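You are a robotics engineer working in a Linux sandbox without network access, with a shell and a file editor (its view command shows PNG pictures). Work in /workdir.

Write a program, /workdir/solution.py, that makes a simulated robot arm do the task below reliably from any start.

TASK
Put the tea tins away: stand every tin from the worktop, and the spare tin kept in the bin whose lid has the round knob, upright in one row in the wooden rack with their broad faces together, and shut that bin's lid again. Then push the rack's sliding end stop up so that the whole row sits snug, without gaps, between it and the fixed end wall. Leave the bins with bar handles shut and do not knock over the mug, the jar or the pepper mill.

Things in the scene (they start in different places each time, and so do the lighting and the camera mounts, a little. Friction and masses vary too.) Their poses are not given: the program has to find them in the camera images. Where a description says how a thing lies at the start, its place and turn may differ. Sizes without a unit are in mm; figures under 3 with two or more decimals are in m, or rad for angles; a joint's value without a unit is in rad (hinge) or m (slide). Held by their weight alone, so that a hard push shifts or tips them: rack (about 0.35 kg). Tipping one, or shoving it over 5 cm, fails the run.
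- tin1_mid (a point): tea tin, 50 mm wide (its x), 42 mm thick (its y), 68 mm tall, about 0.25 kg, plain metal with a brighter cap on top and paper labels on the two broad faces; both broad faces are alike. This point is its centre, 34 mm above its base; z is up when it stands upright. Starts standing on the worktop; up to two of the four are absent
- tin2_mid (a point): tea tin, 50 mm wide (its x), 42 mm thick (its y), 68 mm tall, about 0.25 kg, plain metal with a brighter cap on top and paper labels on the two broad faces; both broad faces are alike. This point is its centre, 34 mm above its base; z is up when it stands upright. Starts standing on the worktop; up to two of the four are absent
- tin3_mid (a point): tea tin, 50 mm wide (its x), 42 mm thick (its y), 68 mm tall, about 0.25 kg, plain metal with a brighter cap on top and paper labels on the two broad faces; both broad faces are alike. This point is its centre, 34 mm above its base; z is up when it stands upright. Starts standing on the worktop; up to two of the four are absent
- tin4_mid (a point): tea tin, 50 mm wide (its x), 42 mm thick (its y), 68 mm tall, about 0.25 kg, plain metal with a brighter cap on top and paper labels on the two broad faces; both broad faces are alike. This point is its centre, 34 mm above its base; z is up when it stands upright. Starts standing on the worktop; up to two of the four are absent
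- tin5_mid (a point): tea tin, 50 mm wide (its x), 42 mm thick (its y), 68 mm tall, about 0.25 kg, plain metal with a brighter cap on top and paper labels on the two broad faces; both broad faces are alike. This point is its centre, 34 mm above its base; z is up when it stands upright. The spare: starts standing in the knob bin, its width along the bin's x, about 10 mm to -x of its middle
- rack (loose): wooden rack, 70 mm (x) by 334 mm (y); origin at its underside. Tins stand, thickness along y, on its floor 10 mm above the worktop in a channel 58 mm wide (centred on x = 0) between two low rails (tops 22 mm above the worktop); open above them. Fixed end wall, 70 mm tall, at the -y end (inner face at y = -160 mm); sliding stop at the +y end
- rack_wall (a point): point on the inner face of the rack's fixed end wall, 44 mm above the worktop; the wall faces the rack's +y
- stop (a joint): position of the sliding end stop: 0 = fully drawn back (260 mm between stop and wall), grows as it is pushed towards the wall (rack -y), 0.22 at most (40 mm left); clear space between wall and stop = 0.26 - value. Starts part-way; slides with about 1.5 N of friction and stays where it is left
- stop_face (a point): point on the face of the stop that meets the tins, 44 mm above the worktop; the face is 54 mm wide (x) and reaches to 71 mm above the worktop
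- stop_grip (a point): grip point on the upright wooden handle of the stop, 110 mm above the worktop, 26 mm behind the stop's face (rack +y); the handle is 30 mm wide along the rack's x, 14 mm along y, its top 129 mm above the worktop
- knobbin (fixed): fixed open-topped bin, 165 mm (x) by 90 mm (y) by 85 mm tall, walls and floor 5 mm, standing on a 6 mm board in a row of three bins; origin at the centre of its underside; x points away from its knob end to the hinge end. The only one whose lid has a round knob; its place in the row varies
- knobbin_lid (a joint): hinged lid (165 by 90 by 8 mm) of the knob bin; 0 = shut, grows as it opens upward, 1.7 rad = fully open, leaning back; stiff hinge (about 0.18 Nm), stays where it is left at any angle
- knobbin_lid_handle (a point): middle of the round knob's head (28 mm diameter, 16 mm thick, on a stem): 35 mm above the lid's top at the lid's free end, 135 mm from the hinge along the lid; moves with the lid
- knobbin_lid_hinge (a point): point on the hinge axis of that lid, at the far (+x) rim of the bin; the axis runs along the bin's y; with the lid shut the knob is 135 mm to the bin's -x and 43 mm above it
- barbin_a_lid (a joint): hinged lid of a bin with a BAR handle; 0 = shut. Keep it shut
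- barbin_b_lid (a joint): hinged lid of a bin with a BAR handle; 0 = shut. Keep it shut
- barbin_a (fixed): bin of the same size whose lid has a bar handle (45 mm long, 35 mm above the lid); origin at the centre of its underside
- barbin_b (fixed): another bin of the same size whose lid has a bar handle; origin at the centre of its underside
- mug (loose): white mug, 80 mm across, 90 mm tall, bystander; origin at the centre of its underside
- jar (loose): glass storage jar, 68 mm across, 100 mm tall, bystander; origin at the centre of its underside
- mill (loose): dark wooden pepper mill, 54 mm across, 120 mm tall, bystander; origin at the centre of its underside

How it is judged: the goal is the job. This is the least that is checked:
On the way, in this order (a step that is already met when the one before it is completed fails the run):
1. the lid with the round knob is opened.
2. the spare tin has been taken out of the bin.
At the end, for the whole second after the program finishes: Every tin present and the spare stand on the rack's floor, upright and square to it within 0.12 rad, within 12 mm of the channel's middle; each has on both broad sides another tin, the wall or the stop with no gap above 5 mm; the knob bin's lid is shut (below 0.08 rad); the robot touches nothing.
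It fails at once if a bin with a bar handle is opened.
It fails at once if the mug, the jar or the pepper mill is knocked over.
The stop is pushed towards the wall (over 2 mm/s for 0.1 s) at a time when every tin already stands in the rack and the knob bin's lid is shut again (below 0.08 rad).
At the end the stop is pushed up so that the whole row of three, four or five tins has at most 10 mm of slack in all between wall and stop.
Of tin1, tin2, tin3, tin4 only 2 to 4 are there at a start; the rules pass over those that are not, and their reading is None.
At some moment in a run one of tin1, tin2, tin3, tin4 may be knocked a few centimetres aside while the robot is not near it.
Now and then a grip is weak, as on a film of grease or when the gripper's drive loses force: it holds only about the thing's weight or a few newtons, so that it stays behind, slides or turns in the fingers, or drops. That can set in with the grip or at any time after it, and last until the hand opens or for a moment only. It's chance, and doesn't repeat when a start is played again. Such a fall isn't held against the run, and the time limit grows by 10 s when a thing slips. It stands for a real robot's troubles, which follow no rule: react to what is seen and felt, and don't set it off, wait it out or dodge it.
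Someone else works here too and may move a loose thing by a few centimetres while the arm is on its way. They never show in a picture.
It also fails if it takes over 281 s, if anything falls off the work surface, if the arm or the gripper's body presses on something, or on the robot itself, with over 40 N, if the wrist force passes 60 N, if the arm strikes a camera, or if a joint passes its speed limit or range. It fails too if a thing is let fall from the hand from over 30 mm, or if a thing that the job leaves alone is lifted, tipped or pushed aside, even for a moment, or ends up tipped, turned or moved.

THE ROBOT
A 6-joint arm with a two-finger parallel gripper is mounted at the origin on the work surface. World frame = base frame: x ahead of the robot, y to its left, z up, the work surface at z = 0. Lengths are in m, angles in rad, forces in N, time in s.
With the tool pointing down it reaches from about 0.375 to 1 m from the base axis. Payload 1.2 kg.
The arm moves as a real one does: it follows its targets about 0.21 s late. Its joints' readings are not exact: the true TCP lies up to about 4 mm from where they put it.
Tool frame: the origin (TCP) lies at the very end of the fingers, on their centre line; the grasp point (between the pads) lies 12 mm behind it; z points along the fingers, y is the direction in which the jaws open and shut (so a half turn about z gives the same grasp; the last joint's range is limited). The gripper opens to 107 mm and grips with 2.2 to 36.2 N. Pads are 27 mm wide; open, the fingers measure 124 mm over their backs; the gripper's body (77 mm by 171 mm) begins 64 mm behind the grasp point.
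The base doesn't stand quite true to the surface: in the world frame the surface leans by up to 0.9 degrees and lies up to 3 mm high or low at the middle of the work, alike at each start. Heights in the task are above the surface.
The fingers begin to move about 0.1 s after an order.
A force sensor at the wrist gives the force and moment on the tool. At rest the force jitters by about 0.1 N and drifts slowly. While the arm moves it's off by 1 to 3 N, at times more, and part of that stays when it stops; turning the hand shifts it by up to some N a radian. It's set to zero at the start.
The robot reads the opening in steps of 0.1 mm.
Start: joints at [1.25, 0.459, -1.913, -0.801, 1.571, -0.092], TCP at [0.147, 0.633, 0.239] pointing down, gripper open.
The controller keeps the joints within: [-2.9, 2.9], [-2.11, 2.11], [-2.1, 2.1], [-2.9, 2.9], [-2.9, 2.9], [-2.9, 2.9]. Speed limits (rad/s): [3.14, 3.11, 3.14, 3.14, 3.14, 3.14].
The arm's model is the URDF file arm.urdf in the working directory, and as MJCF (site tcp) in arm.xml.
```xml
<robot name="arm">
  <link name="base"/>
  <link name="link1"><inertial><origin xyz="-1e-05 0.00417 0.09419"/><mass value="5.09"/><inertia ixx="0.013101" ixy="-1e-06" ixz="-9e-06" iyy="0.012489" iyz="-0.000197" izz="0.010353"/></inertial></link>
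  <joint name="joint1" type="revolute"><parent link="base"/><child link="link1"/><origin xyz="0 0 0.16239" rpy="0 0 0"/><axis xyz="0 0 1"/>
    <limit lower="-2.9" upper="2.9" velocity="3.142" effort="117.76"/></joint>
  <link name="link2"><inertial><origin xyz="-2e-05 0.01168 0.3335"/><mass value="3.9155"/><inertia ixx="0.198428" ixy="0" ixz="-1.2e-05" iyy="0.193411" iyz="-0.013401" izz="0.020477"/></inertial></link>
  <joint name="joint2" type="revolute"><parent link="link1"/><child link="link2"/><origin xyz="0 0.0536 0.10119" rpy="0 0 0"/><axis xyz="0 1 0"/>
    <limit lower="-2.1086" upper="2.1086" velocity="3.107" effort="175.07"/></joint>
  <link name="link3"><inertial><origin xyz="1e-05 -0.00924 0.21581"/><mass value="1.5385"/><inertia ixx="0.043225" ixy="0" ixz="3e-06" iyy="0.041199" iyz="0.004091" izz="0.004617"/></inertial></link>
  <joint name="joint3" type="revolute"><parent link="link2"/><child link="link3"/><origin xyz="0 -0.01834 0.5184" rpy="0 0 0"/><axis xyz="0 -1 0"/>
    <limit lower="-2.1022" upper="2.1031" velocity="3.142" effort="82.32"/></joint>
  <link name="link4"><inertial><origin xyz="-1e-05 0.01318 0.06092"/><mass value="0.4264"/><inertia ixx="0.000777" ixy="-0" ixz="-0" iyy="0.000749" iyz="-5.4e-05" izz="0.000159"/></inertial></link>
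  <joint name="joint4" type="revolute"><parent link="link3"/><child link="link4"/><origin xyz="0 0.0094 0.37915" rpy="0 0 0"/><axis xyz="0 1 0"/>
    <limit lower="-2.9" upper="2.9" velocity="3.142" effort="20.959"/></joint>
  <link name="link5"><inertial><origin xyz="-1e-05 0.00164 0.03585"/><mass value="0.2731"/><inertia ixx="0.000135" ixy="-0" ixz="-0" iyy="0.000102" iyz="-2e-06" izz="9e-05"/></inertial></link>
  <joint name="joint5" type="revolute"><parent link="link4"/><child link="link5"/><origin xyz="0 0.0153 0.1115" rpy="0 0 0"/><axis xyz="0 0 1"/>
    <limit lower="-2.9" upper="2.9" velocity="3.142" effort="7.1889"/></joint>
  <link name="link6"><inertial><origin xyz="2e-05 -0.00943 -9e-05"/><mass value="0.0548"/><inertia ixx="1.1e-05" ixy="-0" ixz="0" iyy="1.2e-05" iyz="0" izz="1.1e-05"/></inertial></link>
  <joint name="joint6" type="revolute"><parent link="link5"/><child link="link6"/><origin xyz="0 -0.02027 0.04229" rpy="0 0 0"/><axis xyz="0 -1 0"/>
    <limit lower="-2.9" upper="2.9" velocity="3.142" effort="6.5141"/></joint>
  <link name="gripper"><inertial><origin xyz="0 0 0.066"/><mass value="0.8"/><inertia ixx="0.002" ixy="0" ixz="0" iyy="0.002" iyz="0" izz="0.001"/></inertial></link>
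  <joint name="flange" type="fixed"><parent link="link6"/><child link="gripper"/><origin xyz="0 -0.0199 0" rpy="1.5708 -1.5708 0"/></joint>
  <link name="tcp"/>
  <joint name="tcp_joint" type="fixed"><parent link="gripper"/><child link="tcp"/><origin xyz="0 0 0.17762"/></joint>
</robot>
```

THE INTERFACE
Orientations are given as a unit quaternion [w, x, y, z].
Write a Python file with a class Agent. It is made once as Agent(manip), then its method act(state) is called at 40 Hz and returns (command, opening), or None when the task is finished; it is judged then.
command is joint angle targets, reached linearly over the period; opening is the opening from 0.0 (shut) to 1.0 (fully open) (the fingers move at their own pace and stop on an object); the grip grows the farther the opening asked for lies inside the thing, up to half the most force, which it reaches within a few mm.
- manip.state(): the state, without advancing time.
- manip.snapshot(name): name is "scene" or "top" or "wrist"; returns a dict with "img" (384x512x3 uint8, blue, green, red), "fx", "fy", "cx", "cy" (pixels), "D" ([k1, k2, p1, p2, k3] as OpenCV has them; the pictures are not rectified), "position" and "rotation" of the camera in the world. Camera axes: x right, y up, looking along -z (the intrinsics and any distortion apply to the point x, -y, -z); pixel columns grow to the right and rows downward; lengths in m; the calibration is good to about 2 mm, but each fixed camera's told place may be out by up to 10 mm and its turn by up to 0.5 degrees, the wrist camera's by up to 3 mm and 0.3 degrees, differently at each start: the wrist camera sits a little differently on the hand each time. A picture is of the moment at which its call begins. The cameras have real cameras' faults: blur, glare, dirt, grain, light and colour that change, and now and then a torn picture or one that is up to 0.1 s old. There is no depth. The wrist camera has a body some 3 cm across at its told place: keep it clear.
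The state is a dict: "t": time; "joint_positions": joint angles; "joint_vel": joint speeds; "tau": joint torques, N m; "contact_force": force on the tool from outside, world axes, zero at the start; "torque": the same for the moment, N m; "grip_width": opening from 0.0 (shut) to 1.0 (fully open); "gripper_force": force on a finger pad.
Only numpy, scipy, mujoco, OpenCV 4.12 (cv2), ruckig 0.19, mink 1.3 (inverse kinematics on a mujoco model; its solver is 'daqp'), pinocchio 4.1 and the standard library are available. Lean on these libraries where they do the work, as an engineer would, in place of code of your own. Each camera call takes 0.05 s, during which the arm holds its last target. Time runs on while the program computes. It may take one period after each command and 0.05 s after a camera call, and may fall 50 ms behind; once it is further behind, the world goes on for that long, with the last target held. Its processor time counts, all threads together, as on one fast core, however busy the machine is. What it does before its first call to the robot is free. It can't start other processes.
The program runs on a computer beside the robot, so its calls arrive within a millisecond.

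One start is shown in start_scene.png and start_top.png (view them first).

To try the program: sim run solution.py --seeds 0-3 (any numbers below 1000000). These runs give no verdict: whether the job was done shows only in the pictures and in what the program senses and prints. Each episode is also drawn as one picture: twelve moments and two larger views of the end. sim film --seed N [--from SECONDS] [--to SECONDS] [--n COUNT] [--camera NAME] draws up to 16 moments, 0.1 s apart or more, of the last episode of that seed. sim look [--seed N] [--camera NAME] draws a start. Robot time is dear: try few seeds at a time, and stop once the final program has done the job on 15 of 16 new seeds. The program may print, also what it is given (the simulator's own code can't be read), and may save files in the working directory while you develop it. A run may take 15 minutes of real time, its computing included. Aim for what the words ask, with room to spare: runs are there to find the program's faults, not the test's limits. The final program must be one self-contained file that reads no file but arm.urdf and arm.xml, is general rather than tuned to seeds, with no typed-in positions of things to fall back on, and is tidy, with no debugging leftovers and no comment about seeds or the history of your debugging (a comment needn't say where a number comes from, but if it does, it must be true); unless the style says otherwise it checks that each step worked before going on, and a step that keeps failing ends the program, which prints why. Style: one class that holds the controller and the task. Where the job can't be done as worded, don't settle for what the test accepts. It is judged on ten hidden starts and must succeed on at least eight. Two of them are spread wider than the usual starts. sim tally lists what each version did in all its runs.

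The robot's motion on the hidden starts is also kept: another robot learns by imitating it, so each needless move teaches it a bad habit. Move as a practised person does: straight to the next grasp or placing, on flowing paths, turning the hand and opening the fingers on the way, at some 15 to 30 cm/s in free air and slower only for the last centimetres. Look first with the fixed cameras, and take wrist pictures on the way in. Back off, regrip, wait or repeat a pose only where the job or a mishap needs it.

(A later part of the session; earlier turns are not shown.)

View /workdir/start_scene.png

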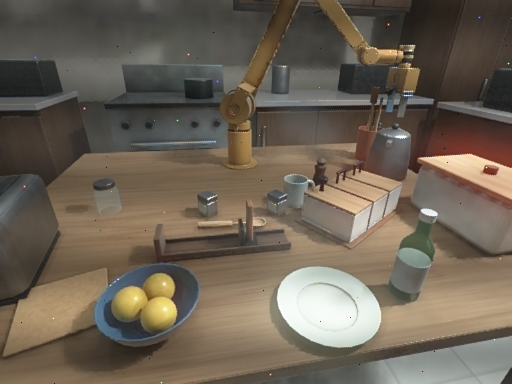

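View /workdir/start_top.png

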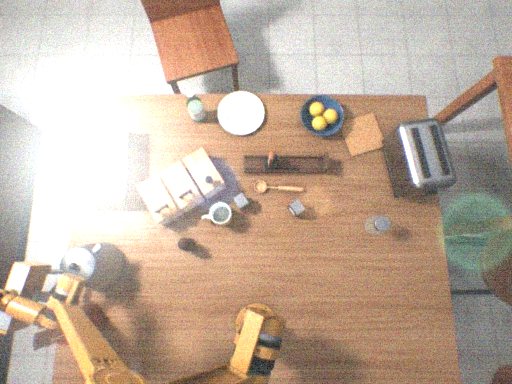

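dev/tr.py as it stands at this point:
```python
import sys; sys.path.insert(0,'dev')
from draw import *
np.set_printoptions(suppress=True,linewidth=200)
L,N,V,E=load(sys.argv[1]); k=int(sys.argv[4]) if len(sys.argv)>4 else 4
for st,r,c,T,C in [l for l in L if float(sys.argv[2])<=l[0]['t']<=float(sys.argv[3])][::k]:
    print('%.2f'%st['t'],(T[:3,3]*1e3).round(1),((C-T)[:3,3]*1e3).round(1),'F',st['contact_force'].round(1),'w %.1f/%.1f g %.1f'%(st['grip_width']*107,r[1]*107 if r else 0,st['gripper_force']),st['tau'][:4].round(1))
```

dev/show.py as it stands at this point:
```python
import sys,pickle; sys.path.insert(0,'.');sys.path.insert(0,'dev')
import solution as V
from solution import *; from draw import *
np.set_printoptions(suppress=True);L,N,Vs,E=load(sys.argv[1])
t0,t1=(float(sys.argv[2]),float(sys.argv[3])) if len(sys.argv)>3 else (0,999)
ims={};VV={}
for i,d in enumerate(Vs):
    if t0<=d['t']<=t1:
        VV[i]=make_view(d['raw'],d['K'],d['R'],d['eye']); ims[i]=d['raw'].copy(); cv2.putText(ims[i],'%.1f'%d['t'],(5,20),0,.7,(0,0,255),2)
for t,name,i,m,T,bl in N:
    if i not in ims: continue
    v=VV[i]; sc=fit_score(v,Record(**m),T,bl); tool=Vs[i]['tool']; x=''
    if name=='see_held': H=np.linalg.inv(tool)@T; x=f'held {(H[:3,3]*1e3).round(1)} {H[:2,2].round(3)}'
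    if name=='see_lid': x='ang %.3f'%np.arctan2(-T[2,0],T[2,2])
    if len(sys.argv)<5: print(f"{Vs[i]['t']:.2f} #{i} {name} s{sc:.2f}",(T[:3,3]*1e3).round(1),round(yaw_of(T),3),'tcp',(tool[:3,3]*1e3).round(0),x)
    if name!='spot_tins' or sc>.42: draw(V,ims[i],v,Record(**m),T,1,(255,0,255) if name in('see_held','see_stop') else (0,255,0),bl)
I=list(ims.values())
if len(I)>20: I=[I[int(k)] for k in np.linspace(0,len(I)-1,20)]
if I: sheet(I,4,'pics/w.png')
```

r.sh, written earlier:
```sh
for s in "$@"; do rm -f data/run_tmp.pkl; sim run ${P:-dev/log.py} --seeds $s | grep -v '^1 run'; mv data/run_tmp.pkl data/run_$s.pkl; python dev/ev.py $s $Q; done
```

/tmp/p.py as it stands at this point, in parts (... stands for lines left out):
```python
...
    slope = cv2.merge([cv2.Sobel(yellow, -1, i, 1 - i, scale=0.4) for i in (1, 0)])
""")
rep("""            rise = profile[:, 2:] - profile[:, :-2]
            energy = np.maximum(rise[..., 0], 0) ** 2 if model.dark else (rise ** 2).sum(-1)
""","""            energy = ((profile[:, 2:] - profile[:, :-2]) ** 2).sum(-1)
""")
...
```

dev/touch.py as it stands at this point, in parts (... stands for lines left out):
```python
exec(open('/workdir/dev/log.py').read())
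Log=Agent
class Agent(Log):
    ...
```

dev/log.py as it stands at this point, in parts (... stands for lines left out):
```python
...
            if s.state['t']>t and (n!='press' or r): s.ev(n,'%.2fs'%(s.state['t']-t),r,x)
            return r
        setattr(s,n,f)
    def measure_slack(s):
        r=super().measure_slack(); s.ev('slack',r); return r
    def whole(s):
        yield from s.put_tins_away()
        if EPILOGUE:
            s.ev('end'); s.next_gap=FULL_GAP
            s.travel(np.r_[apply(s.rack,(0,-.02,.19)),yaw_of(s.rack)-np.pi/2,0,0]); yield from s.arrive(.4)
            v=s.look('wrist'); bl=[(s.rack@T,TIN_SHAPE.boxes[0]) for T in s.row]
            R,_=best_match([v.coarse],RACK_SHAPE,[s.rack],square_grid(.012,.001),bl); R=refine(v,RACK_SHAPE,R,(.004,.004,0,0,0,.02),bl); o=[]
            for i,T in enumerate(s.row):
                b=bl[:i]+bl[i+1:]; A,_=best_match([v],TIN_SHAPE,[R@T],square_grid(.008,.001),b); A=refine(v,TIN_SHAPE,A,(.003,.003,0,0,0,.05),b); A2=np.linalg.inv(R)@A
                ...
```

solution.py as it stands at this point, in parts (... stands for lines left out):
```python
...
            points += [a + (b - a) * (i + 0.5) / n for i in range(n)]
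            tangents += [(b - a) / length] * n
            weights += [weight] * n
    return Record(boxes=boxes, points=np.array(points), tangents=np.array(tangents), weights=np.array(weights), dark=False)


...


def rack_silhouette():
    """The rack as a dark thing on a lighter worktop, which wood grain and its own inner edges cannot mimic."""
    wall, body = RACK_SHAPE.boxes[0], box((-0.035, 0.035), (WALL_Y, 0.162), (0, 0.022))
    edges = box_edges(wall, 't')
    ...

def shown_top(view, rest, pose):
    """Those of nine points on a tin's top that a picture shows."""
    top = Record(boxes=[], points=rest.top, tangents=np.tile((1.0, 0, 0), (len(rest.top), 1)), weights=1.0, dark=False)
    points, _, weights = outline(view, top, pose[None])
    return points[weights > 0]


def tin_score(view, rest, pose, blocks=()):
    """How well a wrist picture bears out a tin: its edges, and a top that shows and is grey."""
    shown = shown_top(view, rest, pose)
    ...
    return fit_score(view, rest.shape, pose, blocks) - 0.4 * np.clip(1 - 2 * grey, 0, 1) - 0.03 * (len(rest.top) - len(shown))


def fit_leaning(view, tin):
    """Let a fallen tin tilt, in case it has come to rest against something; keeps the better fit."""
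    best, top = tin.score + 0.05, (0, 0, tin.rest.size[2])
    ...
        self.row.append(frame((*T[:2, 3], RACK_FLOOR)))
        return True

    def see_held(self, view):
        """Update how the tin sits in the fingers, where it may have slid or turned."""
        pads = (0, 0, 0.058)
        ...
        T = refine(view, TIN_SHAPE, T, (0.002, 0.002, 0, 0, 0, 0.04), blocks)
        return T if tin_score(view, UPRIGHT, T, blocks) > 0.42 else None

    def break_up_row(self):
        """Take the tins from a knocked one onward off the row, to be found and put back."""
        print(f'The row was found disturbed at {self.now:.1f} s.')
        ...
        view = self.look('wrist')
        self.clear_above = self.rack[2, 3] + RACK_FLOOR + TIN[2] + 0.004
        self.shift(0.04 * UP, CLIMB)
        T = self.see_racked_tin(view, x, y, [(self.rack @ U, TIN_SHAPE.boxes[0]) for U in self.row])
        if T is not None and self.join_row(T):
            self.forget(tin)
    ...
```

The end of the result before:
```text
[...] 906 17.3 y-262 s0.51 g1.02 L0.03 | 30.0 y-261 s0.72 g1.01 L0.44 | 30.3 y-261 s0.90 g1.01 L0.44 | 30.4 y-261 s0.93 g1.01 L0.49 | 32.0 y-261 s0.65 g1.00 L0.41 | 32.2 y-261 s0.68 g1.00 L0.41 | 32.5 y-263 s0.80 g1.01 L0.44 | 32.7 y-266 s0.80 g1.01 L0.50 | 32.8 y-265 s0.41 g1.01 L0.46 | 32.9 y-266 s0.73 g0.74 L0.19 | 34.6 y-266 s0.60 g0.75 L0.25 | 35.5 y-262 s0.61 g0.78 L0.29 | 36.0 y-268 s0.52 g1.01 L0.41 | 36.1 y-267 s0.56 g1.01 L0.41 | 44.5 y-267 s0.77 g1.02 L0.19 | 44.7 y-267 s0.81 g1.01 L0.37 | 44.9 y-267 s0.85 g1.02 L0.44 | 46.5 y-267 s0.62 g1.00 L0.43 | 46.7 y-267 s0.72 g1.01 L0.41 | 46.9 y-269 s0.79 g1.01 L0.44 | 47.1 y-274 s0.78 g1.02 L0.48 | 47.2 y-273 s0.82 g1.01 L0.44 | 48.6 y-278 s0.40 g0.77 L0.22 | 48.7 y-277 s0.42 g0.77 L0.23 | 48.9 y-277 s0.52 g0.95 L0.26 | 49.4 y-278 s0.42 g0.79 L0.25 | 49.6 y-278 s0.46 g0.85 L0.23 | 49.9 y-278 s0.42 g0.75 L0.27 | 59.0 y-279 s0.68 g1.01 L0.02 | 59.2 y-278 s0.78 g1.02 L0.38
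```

```bash
cd /workdir; export OPENBLAS_NUM_THREADS=1; cat > /tmp/p.py <<'E'
exec(open('dev/ed.py').read())
rep('''"""The rack as a dark thing on a lighter worktop, which wood grain and its own inner edges cannot mimic."""''','''"""The rack as a patch less yellow than the worktop, which wood grain and shadows cannot mimic."""''')
s=s.replace('model.dark','model.patch').replace('dark=False','patch=False')
rep(", dark=all(model.patch for model, _ in parts))",", patch=False)")
between("def tin_score(","def fit_leaning",'''def top_greyness(view, shown):
    """0 if the points shown have the colour of the worktop, 1 if they have none."""
    wood = np.percentile(view.coarse.colour[::4, ::4, 1], 25)
    return (np.median(sample(view.colour, project(view, shown))[:, 1]) - wood) / max(-wood, 0.15)


def tin_score(view, rest, pose, blocks=()):
    """How well a wrist picture bears out a tin: its edges, and a top that shows and is grey."""
    shown = shown_top(view, rest, pose)
    if len(shown) < 5:
        return 0.0
    wooden = np.clip((1.9 if rest is UPRIGHT else 1.0) - 2.5 * top_greyness(view, shown), 0, 1)
    return fit_score(view, rest.shape, pose, blocks) - 0.4 * wooden - 0.03 * (len(rest.top) - len(shown))


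''')
between("    def see_held(","    def break_up_row",'''    def rack_blocks(self, but=None):
        """What stands in the rack and may hide things, but one tin of the row."""
        return ([(self.rack @ frame((0, self.stop_y, 0)), b) for b in STOP_SHAPE.boxes]
                + [(self.rack @ T, TIN_SHAPE.boxes[0] + [[-0.002], [0.002]]) for T in self.row if T is not but])

    def see_held(self, view):
        """Update how the tin sits in the fingers, where it may have slid or turned."""
        before = view.tool @ self.as_gripped
        shown = outline(view, TIN_SHAPE, before[None], self.rack_blocks() + [(self.rack, RACK_SHAPE.boxes[0])])[2][0] > 0
        model = Record(boxes=[], points=TIN_SHAPE.points[shown], tangents=TIN_SHAPE.tangents[shown],
                       weights=TIN_SHAPE.weights[shown], patch=False)
        T = refine(view, model, before, (0.0007, 0.0007, 0.0007, 0.008, 0.01, 0.005))
        poses = [before @ about((0, 0, 0.058), (a, b, 0)) for a in np.arange(-5, 6) * 0.05 for b in (-0.07, 0, 0.07)]
        shifts = np.array([(x, 0, z) for x in (-0.002, 0, 0.002) for z in np.arange(-0.012, 0.021, 0.0015)])
        moved, _ = best_match([view.coarse], model, poses, shifts @ view.tool[:3, :3].T)
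        yield BUSY
        moved = refine(view, model, moved, (0.0007, 0.001, 0.002, 0.03, 0.03, 0.005))
        as_was, as_moved = (fit_score(view, model, pose) for pose in (T, moved))
        if as_moved > max(as_was + 0.15, 0.5):
            self.held = self.as_gripped = np.linalg.inv(view.tool) @ moved
        elif as_was > 0.35:
            self.held = np.linalg.inv(view.tool) @ T

    def see_rack(self, view):
        """Update the rack, the stop and the row; False if the rack or a tin of the row is not where it was."""
        if self.held is not None:
            yield from self.see_held(view)
            view.blocks.append((view.tool @ self.held, TIN_SHAPE.boxes[0] + [[-0.004], [0.004]]))
        T, pivot = self.rack, apply(np.linalg.inv(self.rack), view.eye) * (0, 1, 0)
        for level, turn, reach, step in ((view.coarse, 0.025, 0.024, 0.002), (view, 0.008, 0.002, 0.0005)):
            poses = [T @ about(pivot, (0, 0, a)) for a in np.arange(-2, 3) * turn]
            T, score = best_match([level], RACK_SILHOUETTE, poses, square_grid(reach, step), self.rack_blocks())
            yield BUSY
        self.broken_at = None
        if score < 0.2:
            return False
        if self.row and project(view, apply(T, RACK_SHAPE.boxes[0][1] - (0.035, 0.025, 0)))[1] < 6:
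            # With the wall out of the picture, only what stands in the rack shows its place lengthwise.
            T = T @ frame((0, (np.linalg.inv(T) @ self.rack)[1, 3], 0))
            T, _ = best_match([view.coarse], self.rack_model(), [T], np.arange(-0.016, 0.0161, 0.0005)[:, None] * T[:3, 1])
        self.rack = T
        self.see_stop(view, 0.008)
        for k, T in enumerate(self.row):
            yield BUSY
            if len(shown_top(view, UPRIGHT, self.rack @ T)) >= 6:
                seen = self.see_racked_tin(view, *(self.rack @ T)[:2, 3], self.rack_blocks(T))
                if seen is None or abs(wrap(yaw_of(seen) - yaw_of(self.rack), np.pi)) > 0.1:
                    self.broken_at = k
                    return False
                self.row[k] = frame((*self.in_rack_frame(seen)[:2, 3], RACK_FLOOR))
        return True

    def see_racked_tin(self, view, x, y, blocks):
        """Pose of a tin that stands in the channel within a few millimetres of a place, if there is one."""
        blocks = blocks + [(self.rack, RACK_SHAPE.boxes[0])]
        T = standing(x, y, yaw_of(self.rack), RACK_FLOOR)
        T, _ = best_match([view.coarse], TIN_SHAPE, [T], square_grid(0.006, 0.001), blocks)
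        T = refine(view, TIN_SHAPE, T, (0.002, 0.002, 0, 0, 0, 0.04), blocks)
        return T if tin_score(view, UPRIGHT, T, blocks) > 0.45 else None

''')
rep("T = self.see_racked_tin(view, x, y, [(self.rack @ U, TIN_SHAPE.boxes[0]) for U in self.row])","T = self.see_racked_tin(view, x, y, self.rack_blocks())")
save()
s=open('dev/log.py').read()
s=s.replace("R,_=best_match([v.coarse],RACK_SHAPE,[s.rack],square_grid(.012,.001),bl); R=refine(v,RACK_SHAPE,R,(.004,.004,0,0,0,.02),bl); o=[]","R,_=best_match([v],RACK_SILHOUETTE,[s.rack@frame(rotvec=(0,0,a)) for a in np.arange(-4,5)*.005],square_grid(.008,.0005),bl); o=[]")
s=s.replace("    def measure_slack","""    def see_rack(s,v):
        r=yield from super().see_rack(v)
        s.w(1,(s.state['t'],'see_rack',v.id,vars(RACK_SILHOUETTE),s.rack,list(v.blocks)+s.rack_blocks())); return r
    def measure_slack""")
s=s.replace("(0,-.02,.19)","(0,-.02,.21)")
open('dev/log.py','w').write(s)
E
python /tmp/p.py; bash dev/r.sh 0 6 | cut -c1-200
```

```text
seed 0: ran (45.43 s, 0.21 s of it while the program computed)
  peaks (forces smoothed over 0.04 s; joint_speed as a share of its limit): {'wrist_N': 30.7, 'joint_speed': 0.45}
  printed:
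    Done: 3 tins stand snug in the rack and the lid is shut.
    CHECK n 3 x [-0.5 -0.6  0.5] gaps [ 1.5  1.  -0.1  0.4] yaw [ 0.   -0.01 -0.  ] s [0.9  0.94 0.92] slack 2.9 lid 0.000
seed 0 drawn, picture: /workdir/pics/film_65_0.png
    4.86 home_in 2.40s True 
    9.91 home_in 1.12s True 
    10.13 press 0.22s True 
    10.46 swing_lid 8.00s None 1.6999999999999766
    12.46 home_in 2.00s True 
    13.76 pick 3.30s True ({'crosswise': False, 'width': 0.05, 'lean': 0.0, 'depth': 0.022, 'margin': 0.008, 'slide': 0}, ([0.05 , 0.042, 0.068]))
    16.93 home_in 3.17s True 
    18.56 press 1.62s True 
    18.56 lower_into_rack 1.62s True ('base', ([ 1.000e-01, -1.384e+02,  9.400e+00]), 'held', ([ 1. ,  4.3, 50.3]), ([ 0.002, -0.084]))
    18.81 place 5.05s None (([  -0.2, -139. ]), 'stop', (-20.0))
    21.56 home_in 2.75s True 
    25.48 swing_lid 6.68s None 0.0
    27.31 home_in 1.82s True 
    28.53 pick 3.05s True ({'crosswise': False, 'width': 0.05, 'lean': 0.0, 'depth': 0.022, 'margin': 0.008, 'slide': 0}, ([0.05 , 0.042, 0.068]))
    30.56 home_in 2.02s True 
    32.16 press 1.60s True 
    32.16 lower_into_rack 1.60s True ('base', ([  0.1, -94.8,  10.3]), 'held', ([ 0.1, -0.3, 45.8]), ([-0.004, -0.006]))
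    32.41 place 3.87s None (([  0.5, -94.8]), 'stop', (-20.0))
    33.93 home_in 1.53s True 
    35.16 pick 2.75s True ({'crosswise': False, 'width': 0.05, 'lean': 0.0, 'depth': 0.022, 'margin': 0.008, 'slide': 0}, ([0.05 , 0.042, 0.068]))
    36.88 home_in 1.73s True 
    38.48 press 1.60s True 
    38.48 lower_into_rack 1.60s True ('base', ([  0.1, -52.2,  10.3]), 'held', ([ 0.5, -0.2, 46.3]), ([-0.   , -0.006]))
    38.73 place 3.58s None (([ -0. , -52.1]), 'stop', (-20.0))
    39.78 home_in 1.05s True 
    42.91 slack 0.0010000000000000148
    42.91 push_stop 4.17s True 
    42.91 end
    cpu [0.04, 0.04, 0.044, 0.087]
seed 6: ran (63.58 s, 0.26 s of it while the program computed)
  peaks (forces smoothed over 0.04 s; joint_speed as a share of its limit): {'wrist_N': 11.63, 'joint_speed': 0.48}; upsets: ['tin1 knocked at 20.4 s']
  printed:
    Done: 5 tins stand snug in the rack and the lid is shut.
    CHECK n 5 x [ 0.3 -0.  -0.2 -1.4 -1.1] gaps [ 6.3  0.4 -0.2  0.1  0.2  1.1] yaw [0.01 0.01 0.   0.01 0.01] s [0.9  0.94 0.87 0.86 0.89] slack 7.7 lid 0.000
seed 6 drawn, picture: /workdir/pics/film_66_6.png
    4.98 home_in 2.40s True 
    8.91 swing_lid 6.33s None 1.67
    11.23 home_in 2.32s True 
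    12.53 pick 3.62s True ({'crosswise': False, 'width': 0.05, 'lean': 0.0, 'depth': 0.022, 'margin': 0.008, 'slide': 0}, ([0.05 , 0.042, 0.068]))
    15.56 home_in 3.02s True 
    17.18 press 1.62s True 
    17.18 lower_into_rack 1.62s True ('base', ([ 1.000e-01, -1.386e+02,  9.500e+00]), 'held', ([ 0.2,  4.3, 50.3]), ([-0.002, -0.083]))
    17.43 place 4.90s None (([   0.3, -140.2]), 'stop', (-38.0))
    19.88 home_in 2.45s True 
    23.78 swing_lid 6.35s None 0.0
    25.76 home_in 1.97s True 
    26.98 pick 3.20s True ({'crosswise': False, 'width': 0.05, 'lean': 0.0, 'depth': 0.022, 'margin': 0.008, 'slide': 0}, ([0.05 , 0.042, 0.068]))
    30.38 home_in 3.40s True 
    32.01 press 1.62s True 
    32.01 lower_into_rack 1.62s True ('base', ([  0.2, -92.1,   9.5]), 'held', ([-0.1, -0.2, 46.2]), ([-0.003,  0.001]))
    32.26 place 5.27s None (([  1.5, -92.5]), 'stop', (-38.0))
    35.58 make_room 3.33s None 0.07613201952126969
    37.76 home_in 2.17s True 
    38.96 pick 3.38s True ({'crosswise': False, 'width': 0.05, 'lean': 0.0, 'depth': 0.022, 'margin': 0.008, 'slide': 0}, ([0.05 , 0.042, 0.068]))
    40.93 home_in 1.98s True 
    42.56 press 1.62s True 
    42.56 lower_into_rack 1.62s True ('base', ([  0. , -50.7,   9.9]), 'held', ([-0.2, -0.3, 45.9]), ([-0.006, -0.001]))
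    42.81 place 3.85s None (([  1. , -51.1]), 'stop', (76.8))
    44.66 home_in 1.85s True 
    45.86 pick 3.05s True ({'crosswise': False, 'width': 0.05, 'lean': 0.0, 'depth': 0.022, 'margin': 0.008, 'slide': 0}, ([0.05 , 0.042, 0.068]))
    47.33 home_in 1.48s True 
    48.93 press 1.60s True 
    48.93 lower_into_rack 1.60s True ('base', ([ 0. , -7.3, 10.1]), 'held', ([ 0. , -0.4, 46. ]), ([-0.002, -0.005]))
    49.18 place 3.33s None (([ 0.3, -7.5]), 'stop', (76.8))
    51.28 home_in 2.10s True 
    52.48 pick 3.30s True ({'crosswise': False, 'width': 0.05, 'lean': 0.0, 'depth': 0.022, 'margin': 0.008, 'slide': 0}, ([0.05 , 0.042, 0.068]))
    54.56 home_in 2.08s True 
    56.18 press 1.62s True 
    56.18 lower_into_rack 1.62s True ('base', ([ 0. , 34.9,  9.5]), 'held', ([ 0.2, -0.3, 46.4]), ([ 0.004, -0.001]))
    56.43 place 3.95s None (([ 0.5, 34.6]), 'stop', (76.8))
    57.43 home_in 1.00s True 
    60.88 slack 0.0010000000000000148
    60.88 push_stop 4.45s True 
    60.88 end
    cpu [0.042, 0.043, 0.05, 0.098]
```

View /workdir/pics/film_66_6.png

```bash
cd /workdir; export OPENBLAS_NUM_THREADS=1; python dev/tr.py 6 58.0 61 4; echo; python dev/tr.py 0 40.6 43 4; echo; python dev/tr.py 0 7.5 10.8 4; python dev/show.py 6 56.5 70 | grep -v held
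```

View /workdir/pics/w.png

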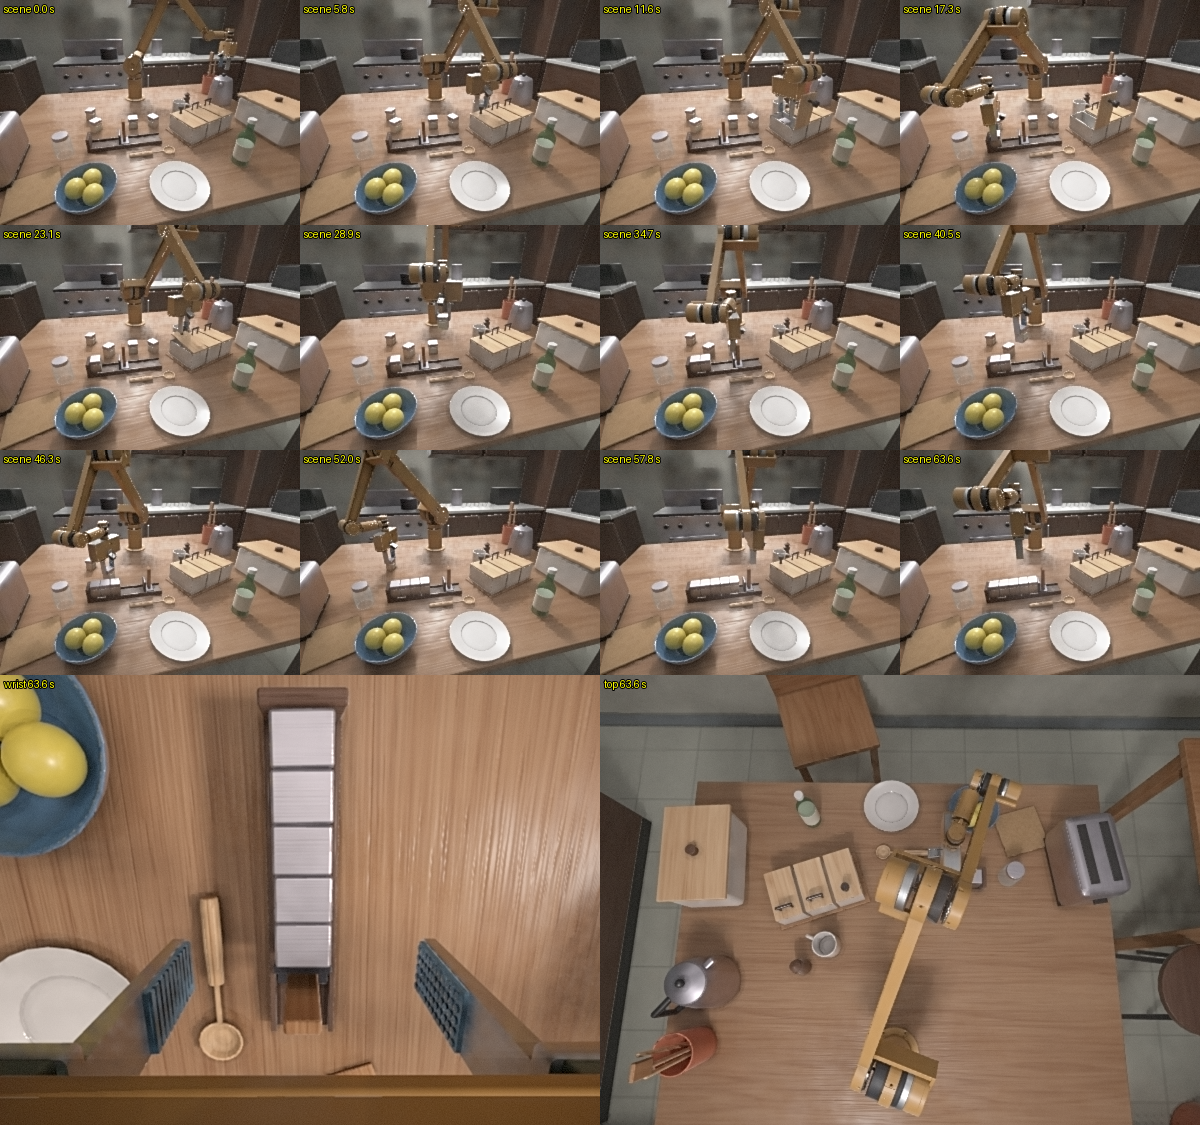

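```text
58.01 [577.4  10.  128.3] [  0.4   2.2 -20.6] F [-1.5 -4.9 -0.4] w 0.4/0.0 g 0.0 [ -0.7 -26.8   4.8   1.7]
58.11 [577.5  10.9 118.4] [  0.4   1.4 -16.7] F [-1.3 -4.5 -0.4] w 0.4/0.0 g 0.0 [  0.6 -27.3   4.7   1.7]
58.21 [577.6  11.3 110. ] [  0.4   0.8 -11.1] F [-1.8 -4.7 -0. ] w 0.4/0.0 g 0.0 [  0.9 -28.4   4.7   1.8]
58.31 [577.8  11.5 103.8] [ 0.2 -1.3 -5.5] F [-1.2 -4.5 -0.4] w 0.4/0.0 g 0.0 [  0.7 -29.3   4.7   1.8]
58.41 [577.8  11.5 100.5] [-0.  -5.3 -2.1] F [-1.5 -4.3  0.1] w 0.4/0.0 g 0.0 [ -2.  -28.9   4.6   1.8]
58.51 [577.9  10.3  99.3] [ -0.3 -10.   -0.9] F [-1.5 -4.3  0.3] w 0.4/0.0 g 0.0 [ -2.9 -27.4   4.5   1.7]
58.61 [577.9   6.7  98.9] [ -0.5 -12.9  -0.6] F [-1.3 -4.1  0.3] w 0.4/0.0 g 0.0 [ -2.6 -27.    4.4   1.7]
58.71 [577.7   1.3  98.6] [ -0.5 -13.3  -0.4] F [-1.4 -4.7  0.1] w 0.4/0.0 g 0.0 [ -1.8 -27.2   4.5   1.7]
58.81 [577.5  -4.5  98.5] [ -0.5 -11.7  -0.3] F [-0.8 -3.   1.1] w 0.4/0.0 g 0.9 [ -2.2 -27.4   4.1   1.5]
58.91 [577.3 -10.2  98.4] [-0.4 -8.8 -0.2] F [-0.8 -2.9  1.7] w 0.4/0.0 g 0.8 [ -1.5 -27.5   4.    1.5]
59.01 [577.2 -14.7  98.3] [-0.3 -6.3 -0.1] F [-0.8 -3.   1.7] w 0.4/0.0 g 0.8 [ -1.3 -27.5   4.    1.6]
59.11 [577.  -17.9  98.2] [-0.3 -5.1 -0. ] F [-0.5 -3.2  1.5] w 0.4/0.0 g 0.8 [ -1.6 -27.5   3.9   1.6]
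59.21 [577.  -20.3  98.2] [-0.3 -4.8 -0. ] F [-0.3 -3.   1.3] w 0.4/0.0 g 0.8 [ -2.  -27.5   3.9   1.7]
59.31 [576.9 -22.2  98.2] [-0.3 -4.6  0. ] F [ 0.1 -1.1  2. ] w 0.4/0.0 g 1.7 [ -2.9 -27.5   3.9   1.7]
59.41 [576.8 -23.6  98.2] [-0.3 -4.4 -0. ] F [-0.8  1.   2.3] w 0.4/0.0 g 2.7 [ -4.2 -27.4   4.    1.7]
59.51 [576.6 -25.2  98.2] [-0.  -3.4 -0. ] F [-1.3  0.3  2.6] w 0.4/0.0 g 2.5 [ -3.9 -27.3   4.4   1.7]
59.61 [576.5 -26.7  98.2] [ 0.1 -2.   0. ] F [-1.4  0.3  2. ] w 0.4/0.0 g 2.4 [ -3.7 -27.2   4.5   1.7]
59.71 [576.4 -27.8  98.2] [ 0.1 -1.   0. ] F [-1.5  0.2  1.3] w 0.4/0.0 g 2.3 [ -3.6 -27.1   4.8   1.6]
59.81 [576.4 -28.3  98.2] [ 0.2 -0.4 -0. ] F [-1.1  0.2  1.1] w 0.4/0.0 g 2.3 [ -3.7 -27.    5.    1.6]
59.91 [576.4 -28.5  98.2] [0.2 0.1 0. ] F [-1.2  0.1  1.2] w 0.4/0.0 g 2.3 [ -3.9 -27.    5.2   1.6]
60.01 [576.4 -28.5  98.2] [0.3 3.5 0. ] F [-0.9  0.1  1.1] w 0.4/0.0 g 2.3 [ -3.  -26.9   5.4   1.6]
60.11 [576.4 -28.5  98.2] [0.5 8.6 0.1] F [-0.6 -1.9  0.9] w 0.4/0.0 g 1.3 [  0.8 -27.    5.5   1.7]
60.21 [576.4 -26.9  98.1] [0.5 9.9 2.4] F [-1.5 -4.6  0. ] w 0.4/0.0 g 0.0 [  2.6 -27.3   5.5   1.7]
60.31 [576.6 -22.6  98.1] [ 0.3  5.8 10.2] F [-1.2 -4.3 -0. ] w 0.4/0.0 g 0.0 [  0.3 -32.4   6.    2.3]
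60.41 [576.4 -19.1 100.2] [ 0.6  2.4 20.9] F [-1.4 -4.6 -0.6] w 0.4/0.0 g 0.0 [ -0.3 -37.2   6.4   2.4]
60.51 [576.5 -17.6 107.4] [ 0.5  0.9 27.4] F [-1.3 -4.6 -0.2] w 0.4/0.0 g 0.0 [  0.3 -36.6   6.4   2.3]
60.61 [576.9 -17.2 119.2] [ 0.1  0.5 25. ] F [-1.  -4.6  0.1] w 0.4/0.0 g 0.0 [  0.8 -32.4   6.2   2.2]
60.71 [577.3 -17.1 131.9] [-0.3  0.4 16. ] F [-1.4 -4.7  0.1] w 0.4/0.0 g 0.0 [  0.9 -27.7   5.9   2.1]
60.81 [577.4 -17.  141.4] [-0.4  0.2  6.9] F [-1.7 -4.7  0.8] w 0.4/0.0 g 0.0 [  0.9 -25.6   5.8   2. ]

40.61 [641.1 -17.6 106.3] [ 0.2 -0.1 -8. ] F [-1.1 -8.5 -0.4] w 0.4/0.0 g 0.0 [  0.9 -31.4   5.5   1.8]
40.71 [641.1 -17.4 101.5] [-0.2 -3.2 -3.3] F [-1.2 -8.9  0.1] w 0.4/0.0 g 0.0 [ -0.1 -31.7   5.5   1.8]
40.81 [641.1 -17.8  99.4] [-0.8 -7.6 -1.2] F [-1.  -8.3 -0.1] w 0.4/0.0 g 0.0 [ -2.8 -30.6   5.3   1.7]
40.91 [640.9 -20.1  98.8] [ -1.2 -10.5  -0.6] F [-1.1 -8.3 -0. ] w 0.4/0.0 g 0.0 [ -2.6 -30.6   5.2   1.7]
41.01 [640.4 -24.4  98.2] [ -1.2 -10.6  -0.1] F [-1.2 -8.2  0.1] w 0.4/0.0 g 0.0 [ -1.8 -32.4   5.2   1.7]
41.11 [639.7 -29.4  97.7] [-0.9 -8.6  0.4] F [-1.1 -8.6  0.1] w 0.4/0.0 g 0.0 [ -0.9 -34.3   5.3   1.7]
41.21 [639.3 -33.4  97.7] [-0.7 -6.7  0.5] F [-1.  -7.  -0.1] w 0.4/0.0 g 0.8 [ -1.7 -33.8   5.3   1.7]
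41.31 [638.9 -36.6  97.7] [-0.6 -5.3  0.4] F [-0.5 -6.8 -1. ] w 0.4/0.0 g 0.8 [ -1.8 -34.2   5.4   1.9]
41.41 [638.6 -39.1  97.7] [-0.5 -4.2  0.5] F [-0.7 -6.7 -1.5] w 0.4/0.0 g 0.8 [ -2.  -34.7   5.5   2. ]
41.51 [638.4 -41.   97.7] [-0.3 -3.1  0.4] F [-0.7 -5.7 -2.2] w 0.4/0.0 g 1.3 [ -2.6 -34.9   5.6   2.1]
41.61 [638.2 -42.3  97.8] [-0.2 -1.9  0.3] F [-0.6 -6.  -2.4] w 0.4/0.0 g 1.2 [ -2.5 -35.3   5.7   2.1]
41.71 [638.1 -43.3  97.9] [-0.  -1.   0.3] F [-1.  -6.4 -2.5] w 0.4/0.0 g 1.1 [ -2.4 -35.3   5.7   2.1]
41.81 [638.1 -43.8  98. ] [-0.  -0.5  0.2] F [-1.2 -5.9 -2.5] w 0.4/0.0 g 1.2 [ -2.6 -35.2   5.7   2.1]
41.91 [638.1 -44.1  98. ] [-0.  -0.1  0.1] F [-0.9 -6.  -2.4] w 0.4/0.0 g 1.2 [ -2.7 -35.3   5.8   2.1]
42.01 [638.1 -44.1  98. ] [0.3 2.3 0.1] F [-1.  -6.2 -2.4] w 0.4/0.0 g 1.1 [ -2.5 -35.3   5.8   2.1]
42.11 [638.  -44.1  98. ] [0.9 7.4 0.1] F [-0.8 -6.8 -1.7] w 0.4/0.0 g 0.9 [  1.  -35.    6.3   2.2]
42.21 [638.1 -42.9  98.3] [1.3 9.8 1.2] F [-0.6 -8.1  0. ] w 0.4/0.0 g 0.0 [  2.8 -33.3   6.8   2.2]
42.31 [638.7 -38.9  98.7] [0.8 6.5 7. ] F [-0.8 -8.6  0.1] w 0.4/0.0 g 0.0 [  0.7 -34.2   6.7   2.2]
42.41 [639.  -35.1 100.3] [ 0.5  2.7 17.3] F [-1.  -8.3 -0.4] w 0.4/0.0 g 0.0 [ -0.5 -37.9   7.1   2.3]
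42.51 [639.1 -33.3 105.9] [ 0.4  0.9 25.6] F [-1.2 -8.7 -0.6] w 0.4/0.0 g 0.0 [  0.2 -39.    7.3   2.4]
42.61 [639.3 -32.8 116.4] [ 0.2  0.4 25.9] F [-1.2 -8.4  0.2] w 0.4/0.0 g 0.0 [  0.7 -36.1   7.1   2.3]
42.71 [639.7 -32.7 129.1] [-0.2  0.3 18.3] F [-1.1 -8.7  0.8] w 0.4/0.0 g 0.0 [  0.9 -31.5   6.7   2.1]
42.81 [639.9 -32.6 139.6] [-0.4  0.2  8.6] F [-0.5 -8.1  0.4] w 0.4/0.0 g 0.0 [  0.9 -28.8   6.5   2. ]
42.91 [639.8 -32.6 145.3] [-0.4  0.2  2.9] F [-1.1 -8.1 -0.1] w 0.4/107.0 g 0.0 [  0.9 -29.5   6.6   2. ]

7.51 [553.8 317.5 207.7] [20.5 21.3  8. ] F [-6.5 -6.3 -5.1] w 27.6/18.0 g 18.1 [ -0.2 -26.7   9.5   2. ]
7.61 [562.9 327.4 212.4] [21.2 21.8  5. ] F [-6.6 -6.6 -5.7] w 27.6/18.0 g 18.1 [ -0.4 -27.4   9.8   2. ]
7.71 [572.3 337.6 215.7] [21.6 22.2  1.9] F [-7.2 -6.2 -5.7] w 27.6/18.0 g 18.1 [ -0.6 -28.2  10.1   1.9]
7.81 [581.8 348.  217.6] [21.9 22.3 -1.2] F [-7.  -6.6 -6.1] w 27.6/18.0 g 18.1 [ -0.8 -28.8  10.4   1.8]
7.91 [591.4 358.6 218.3] [21.9 22.  -4.4] F [-8.  -6.2 -5.4] w 27.6/18.0 g 18.1 [ -0.9 -29.4  10.6   1.7]
8.01 [600.9 369.1 217.5] [20.4 20.2 -6.8] F [-8.5 -7.3 -5.6] w 27.6/18.0 g 18.1 [ -1.1 -30.3  10.6   1.5]
8.11 [610.1 379.1 215.4] [16.4 15.7 -7.5] F [-8.1 -7.  -3.9] w 27.6/18.0 g 18.1 [ -1.4 -32.6   9.7   1.3]
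8.21 [617.9 387.7 212.6] [10.9  9.6 -6. ] F [-8.4 -6.3 -1.9] w 27.6/18.0 g 18.1 [ -1.6 -35.4   8.4   1.1]
8.31 [623.4 393.7 210. ] [ 5.8  4.  -3.6] F [-7.5 -6.8 -1.4] w 27.6/18.0 g 18.1 [ -1.6 -36.8   7.8   1.1]
8.41 [626.3 396.9 208.4] [ 2.8  0.8 -2. ] F [-8.1 -5.9 -0.9] w 27.6/18.0 g 18.1 [ -2.3 -35.3   8.    1. ]
8.51 [627.5 398.1 207.8] [ 1.7 -0.4 -1.3] F [-9.1 -5.2 -2.4] w 27.6/50.0 g 18.1 [ -2.5 -33.3   9.2   1. ]
8.61 [628.6 398.1 207.8] [ 0.5 -0.4 -1.3] F [-3.4 -7.9 -1.4] w 32.1/50.0 g 0.0 [ -0.9 -31.6   7.9   1.6]
8.71 [629.4 398.  208.1] [-0.3 -0.3 -1.6] F [-3.4 -7.6 -1. ] w 46.7/50.0 g 0.0 [ -1.1 -29.8   7.8   1.7]
8.91 [629.5 397.7 207.2] [-1.5 -1.3  6.3] F [-3.5 -7.5 -1. ] w 49.9/50.0 g 0.0 [ -1.2 -31.4   7.8   2. ]
9.01 [629.1 397.5 207.4] [-3.1 -3.1 18.8] F [-3.5 -7.3 -1.4] w 50.0/50.0 g 0.0 [ -1.5 -40.    7.5   2.1]
9.16 [627.1 395.5 216.9] [-4.2 -4.5 39.6] F [-3.2 -7.3 -1.1] w 50.0/50.0 g 0.0 [ -1.2 -37.1   8.5   1.9]
9.26 [625.6 393.8 229.7] [-7.3 -7.7 45.8] F [-3.3 -7.3 -1.7] w 50.0/50.0 g 0.0 [ -1.5 -48.5   8.1   2.1]
9.41 [621.9 389.6 260.5] [-17.9 -19.   25.7] F [-3.8 -7.3  0.5] w 50.0/50.0 g 0.0 [ -1.3 -28.6   5.    1.7]
9.56 [611.3 378.6 280. ] [-17.9 -19.3  -1.7] F [-3.2 -7.3 -0.8] w 50.0/50.0 g 0.0 [ -1.2 -26.6   6.9   1.8]
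9.66 [603.5 370.  285.5] [-10.  -10.7 -15. ] F [-3.2 -8.1  0.3] w 50.0/50.0 g 0.0 [ -1.1 -24.8   4.6   1. ]
9.81 [596.1 361.9 279. ] [  3.8   4.3 -18.4] F [-3.8 -7.8 -0.7] w 50.0/50.0 g 0.0 [ -0.4 -26.1   8.    1.5]
9.96 [597.3 362.6 269.2] [ 13.1  15.  -14.4] F [-3.9 -7.6 -1.2] w 50.0/50.0 g 0.0 [  1.6 -24.4   9.2   1.5]
10.06 [602.4 367.7 262.6] [ 14.3  16.6 -11.4] F [-3.1 -6.7 -0.8] w 50.0/50.0 g 0.0 [  1.5 -23.2   9.4   2.1]
10.16 [609.  375.1 258. ] [-1.5 -1.7  0.5] F [-1.1 -7.9 16.2] w 50.0/50.0 g 8.5 [  2.1 -23.4   3.4   0.1]
10.26 [610.7 376.9 257.4] [-3.3 -3.6  1.1] F [ -6.7 -14.8  30.8] w 50.0/50.0 g 16.5 [  1.1 -36.9  -3.9  -4.4]
10.36 [610.3 376.4 258.3] [-2.9 -3.1  0.2] F [-1.6 -6.4  5.1] w 50.0/50.0 g 2.7 [ -0.8 -21.3   5.7   1.5]
10.51 [608.5 374.5 258.7] [-1.4 -1.5  1.8] F [-1.1 -6.8  4.8] w 50.0/66.0 g 2.6 [ -0.5 -28.2   4.9   1.4]
10.61 [608.5 373.3 258.8] [-2.6 -1.6  9.2] F [ -0.9 -10.7   2.7] w 54.6/66.0 g 1.9 [  1.7 -30.5   4.9   1.6]
10.71 [607.4 373.  259.8] [-4.1 -4.1 20.6] F [-3.4 -7.4 -1.4] w 64.4/66.0 g 0.0 [ -0.8 -38.4   7.4   2.2]
57.13 #50 see_stop s0.41 [575.9 -45.7   0.1] -0.035 tcp [574. -88. 117.] 
57.13 #50 see_racked_tin s0.93 [ 571.  -172.9    9.6] -0.039 tcp [574. -88. 117.] 
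57.13 #50 see_racked_tin s0.85 [ 571.9 -130.3    9.8] -0.031 tcp [574. -88. 117.] 
57.13 #50 see_racked_tin s0.89 [573.4 -87.8   9.9] -0.039 tcp [574. -88. 117.] 
57.13 #50 see_rack s0.48 [ 573.6 -122.8   -0.2] -0.035 tcp [574. -88. 117.] 
57.33 #51 see_racked_tin s0.71 [ 569.3 -214.9    9.4] -0.026 tcp [574. -85. 144.] 
57.33 #51 see_racked_tin s0.92 [ 570.9 -172.9    9.6] -0.036 tcp [574. -85. 144.] 
57.33 #51 see_racked_tin s0.79 [ 571.8 -130.     9.8] -0.029 tcp [574. -85. 144.] 
57.33 #51 see_racked_tin s0.89 [573.3 -87.7   9.9] -0.033 tcp [574. -85. 144.] 
57.33 #51 see_rack s0.49 [ 573.2 -122.8   -0.2] -0.035 tcp [574. -85. 144.] 
60.88 #52 measure_slack s0.34 [ 574.8 -129.1   -0.2] -0.026 tcp [577. -17. 145.] 
62.23 #53 whole s0.90 [ 568.6 -262.4    9.3] -0.028 tcp [ 573. -143.  210.] 
62.23 #53 whole s0.94 [ 570.  -220.1    9.4] -0.026 tcp [ 573. -143.  210.] 
62.23 #53 whole s0.87 [ 571.5 -178.3    9.6] -0.037 tcp [ 573. -143.  210.] 
62.23 #53 whole s0.86 [ 572.  -136.3    9.8] -0.035 tcp [ 573. -143.  210.] 
62.23 #53 whole s0.89 [574.1 -94.1   9.9] -0.033 tcp [ 573. -143.  210.] 
62.23 #53 see_stop s0.44 [575.2 -72.    0. ] -0.04 tcp [ 573. -143.  210.]
```

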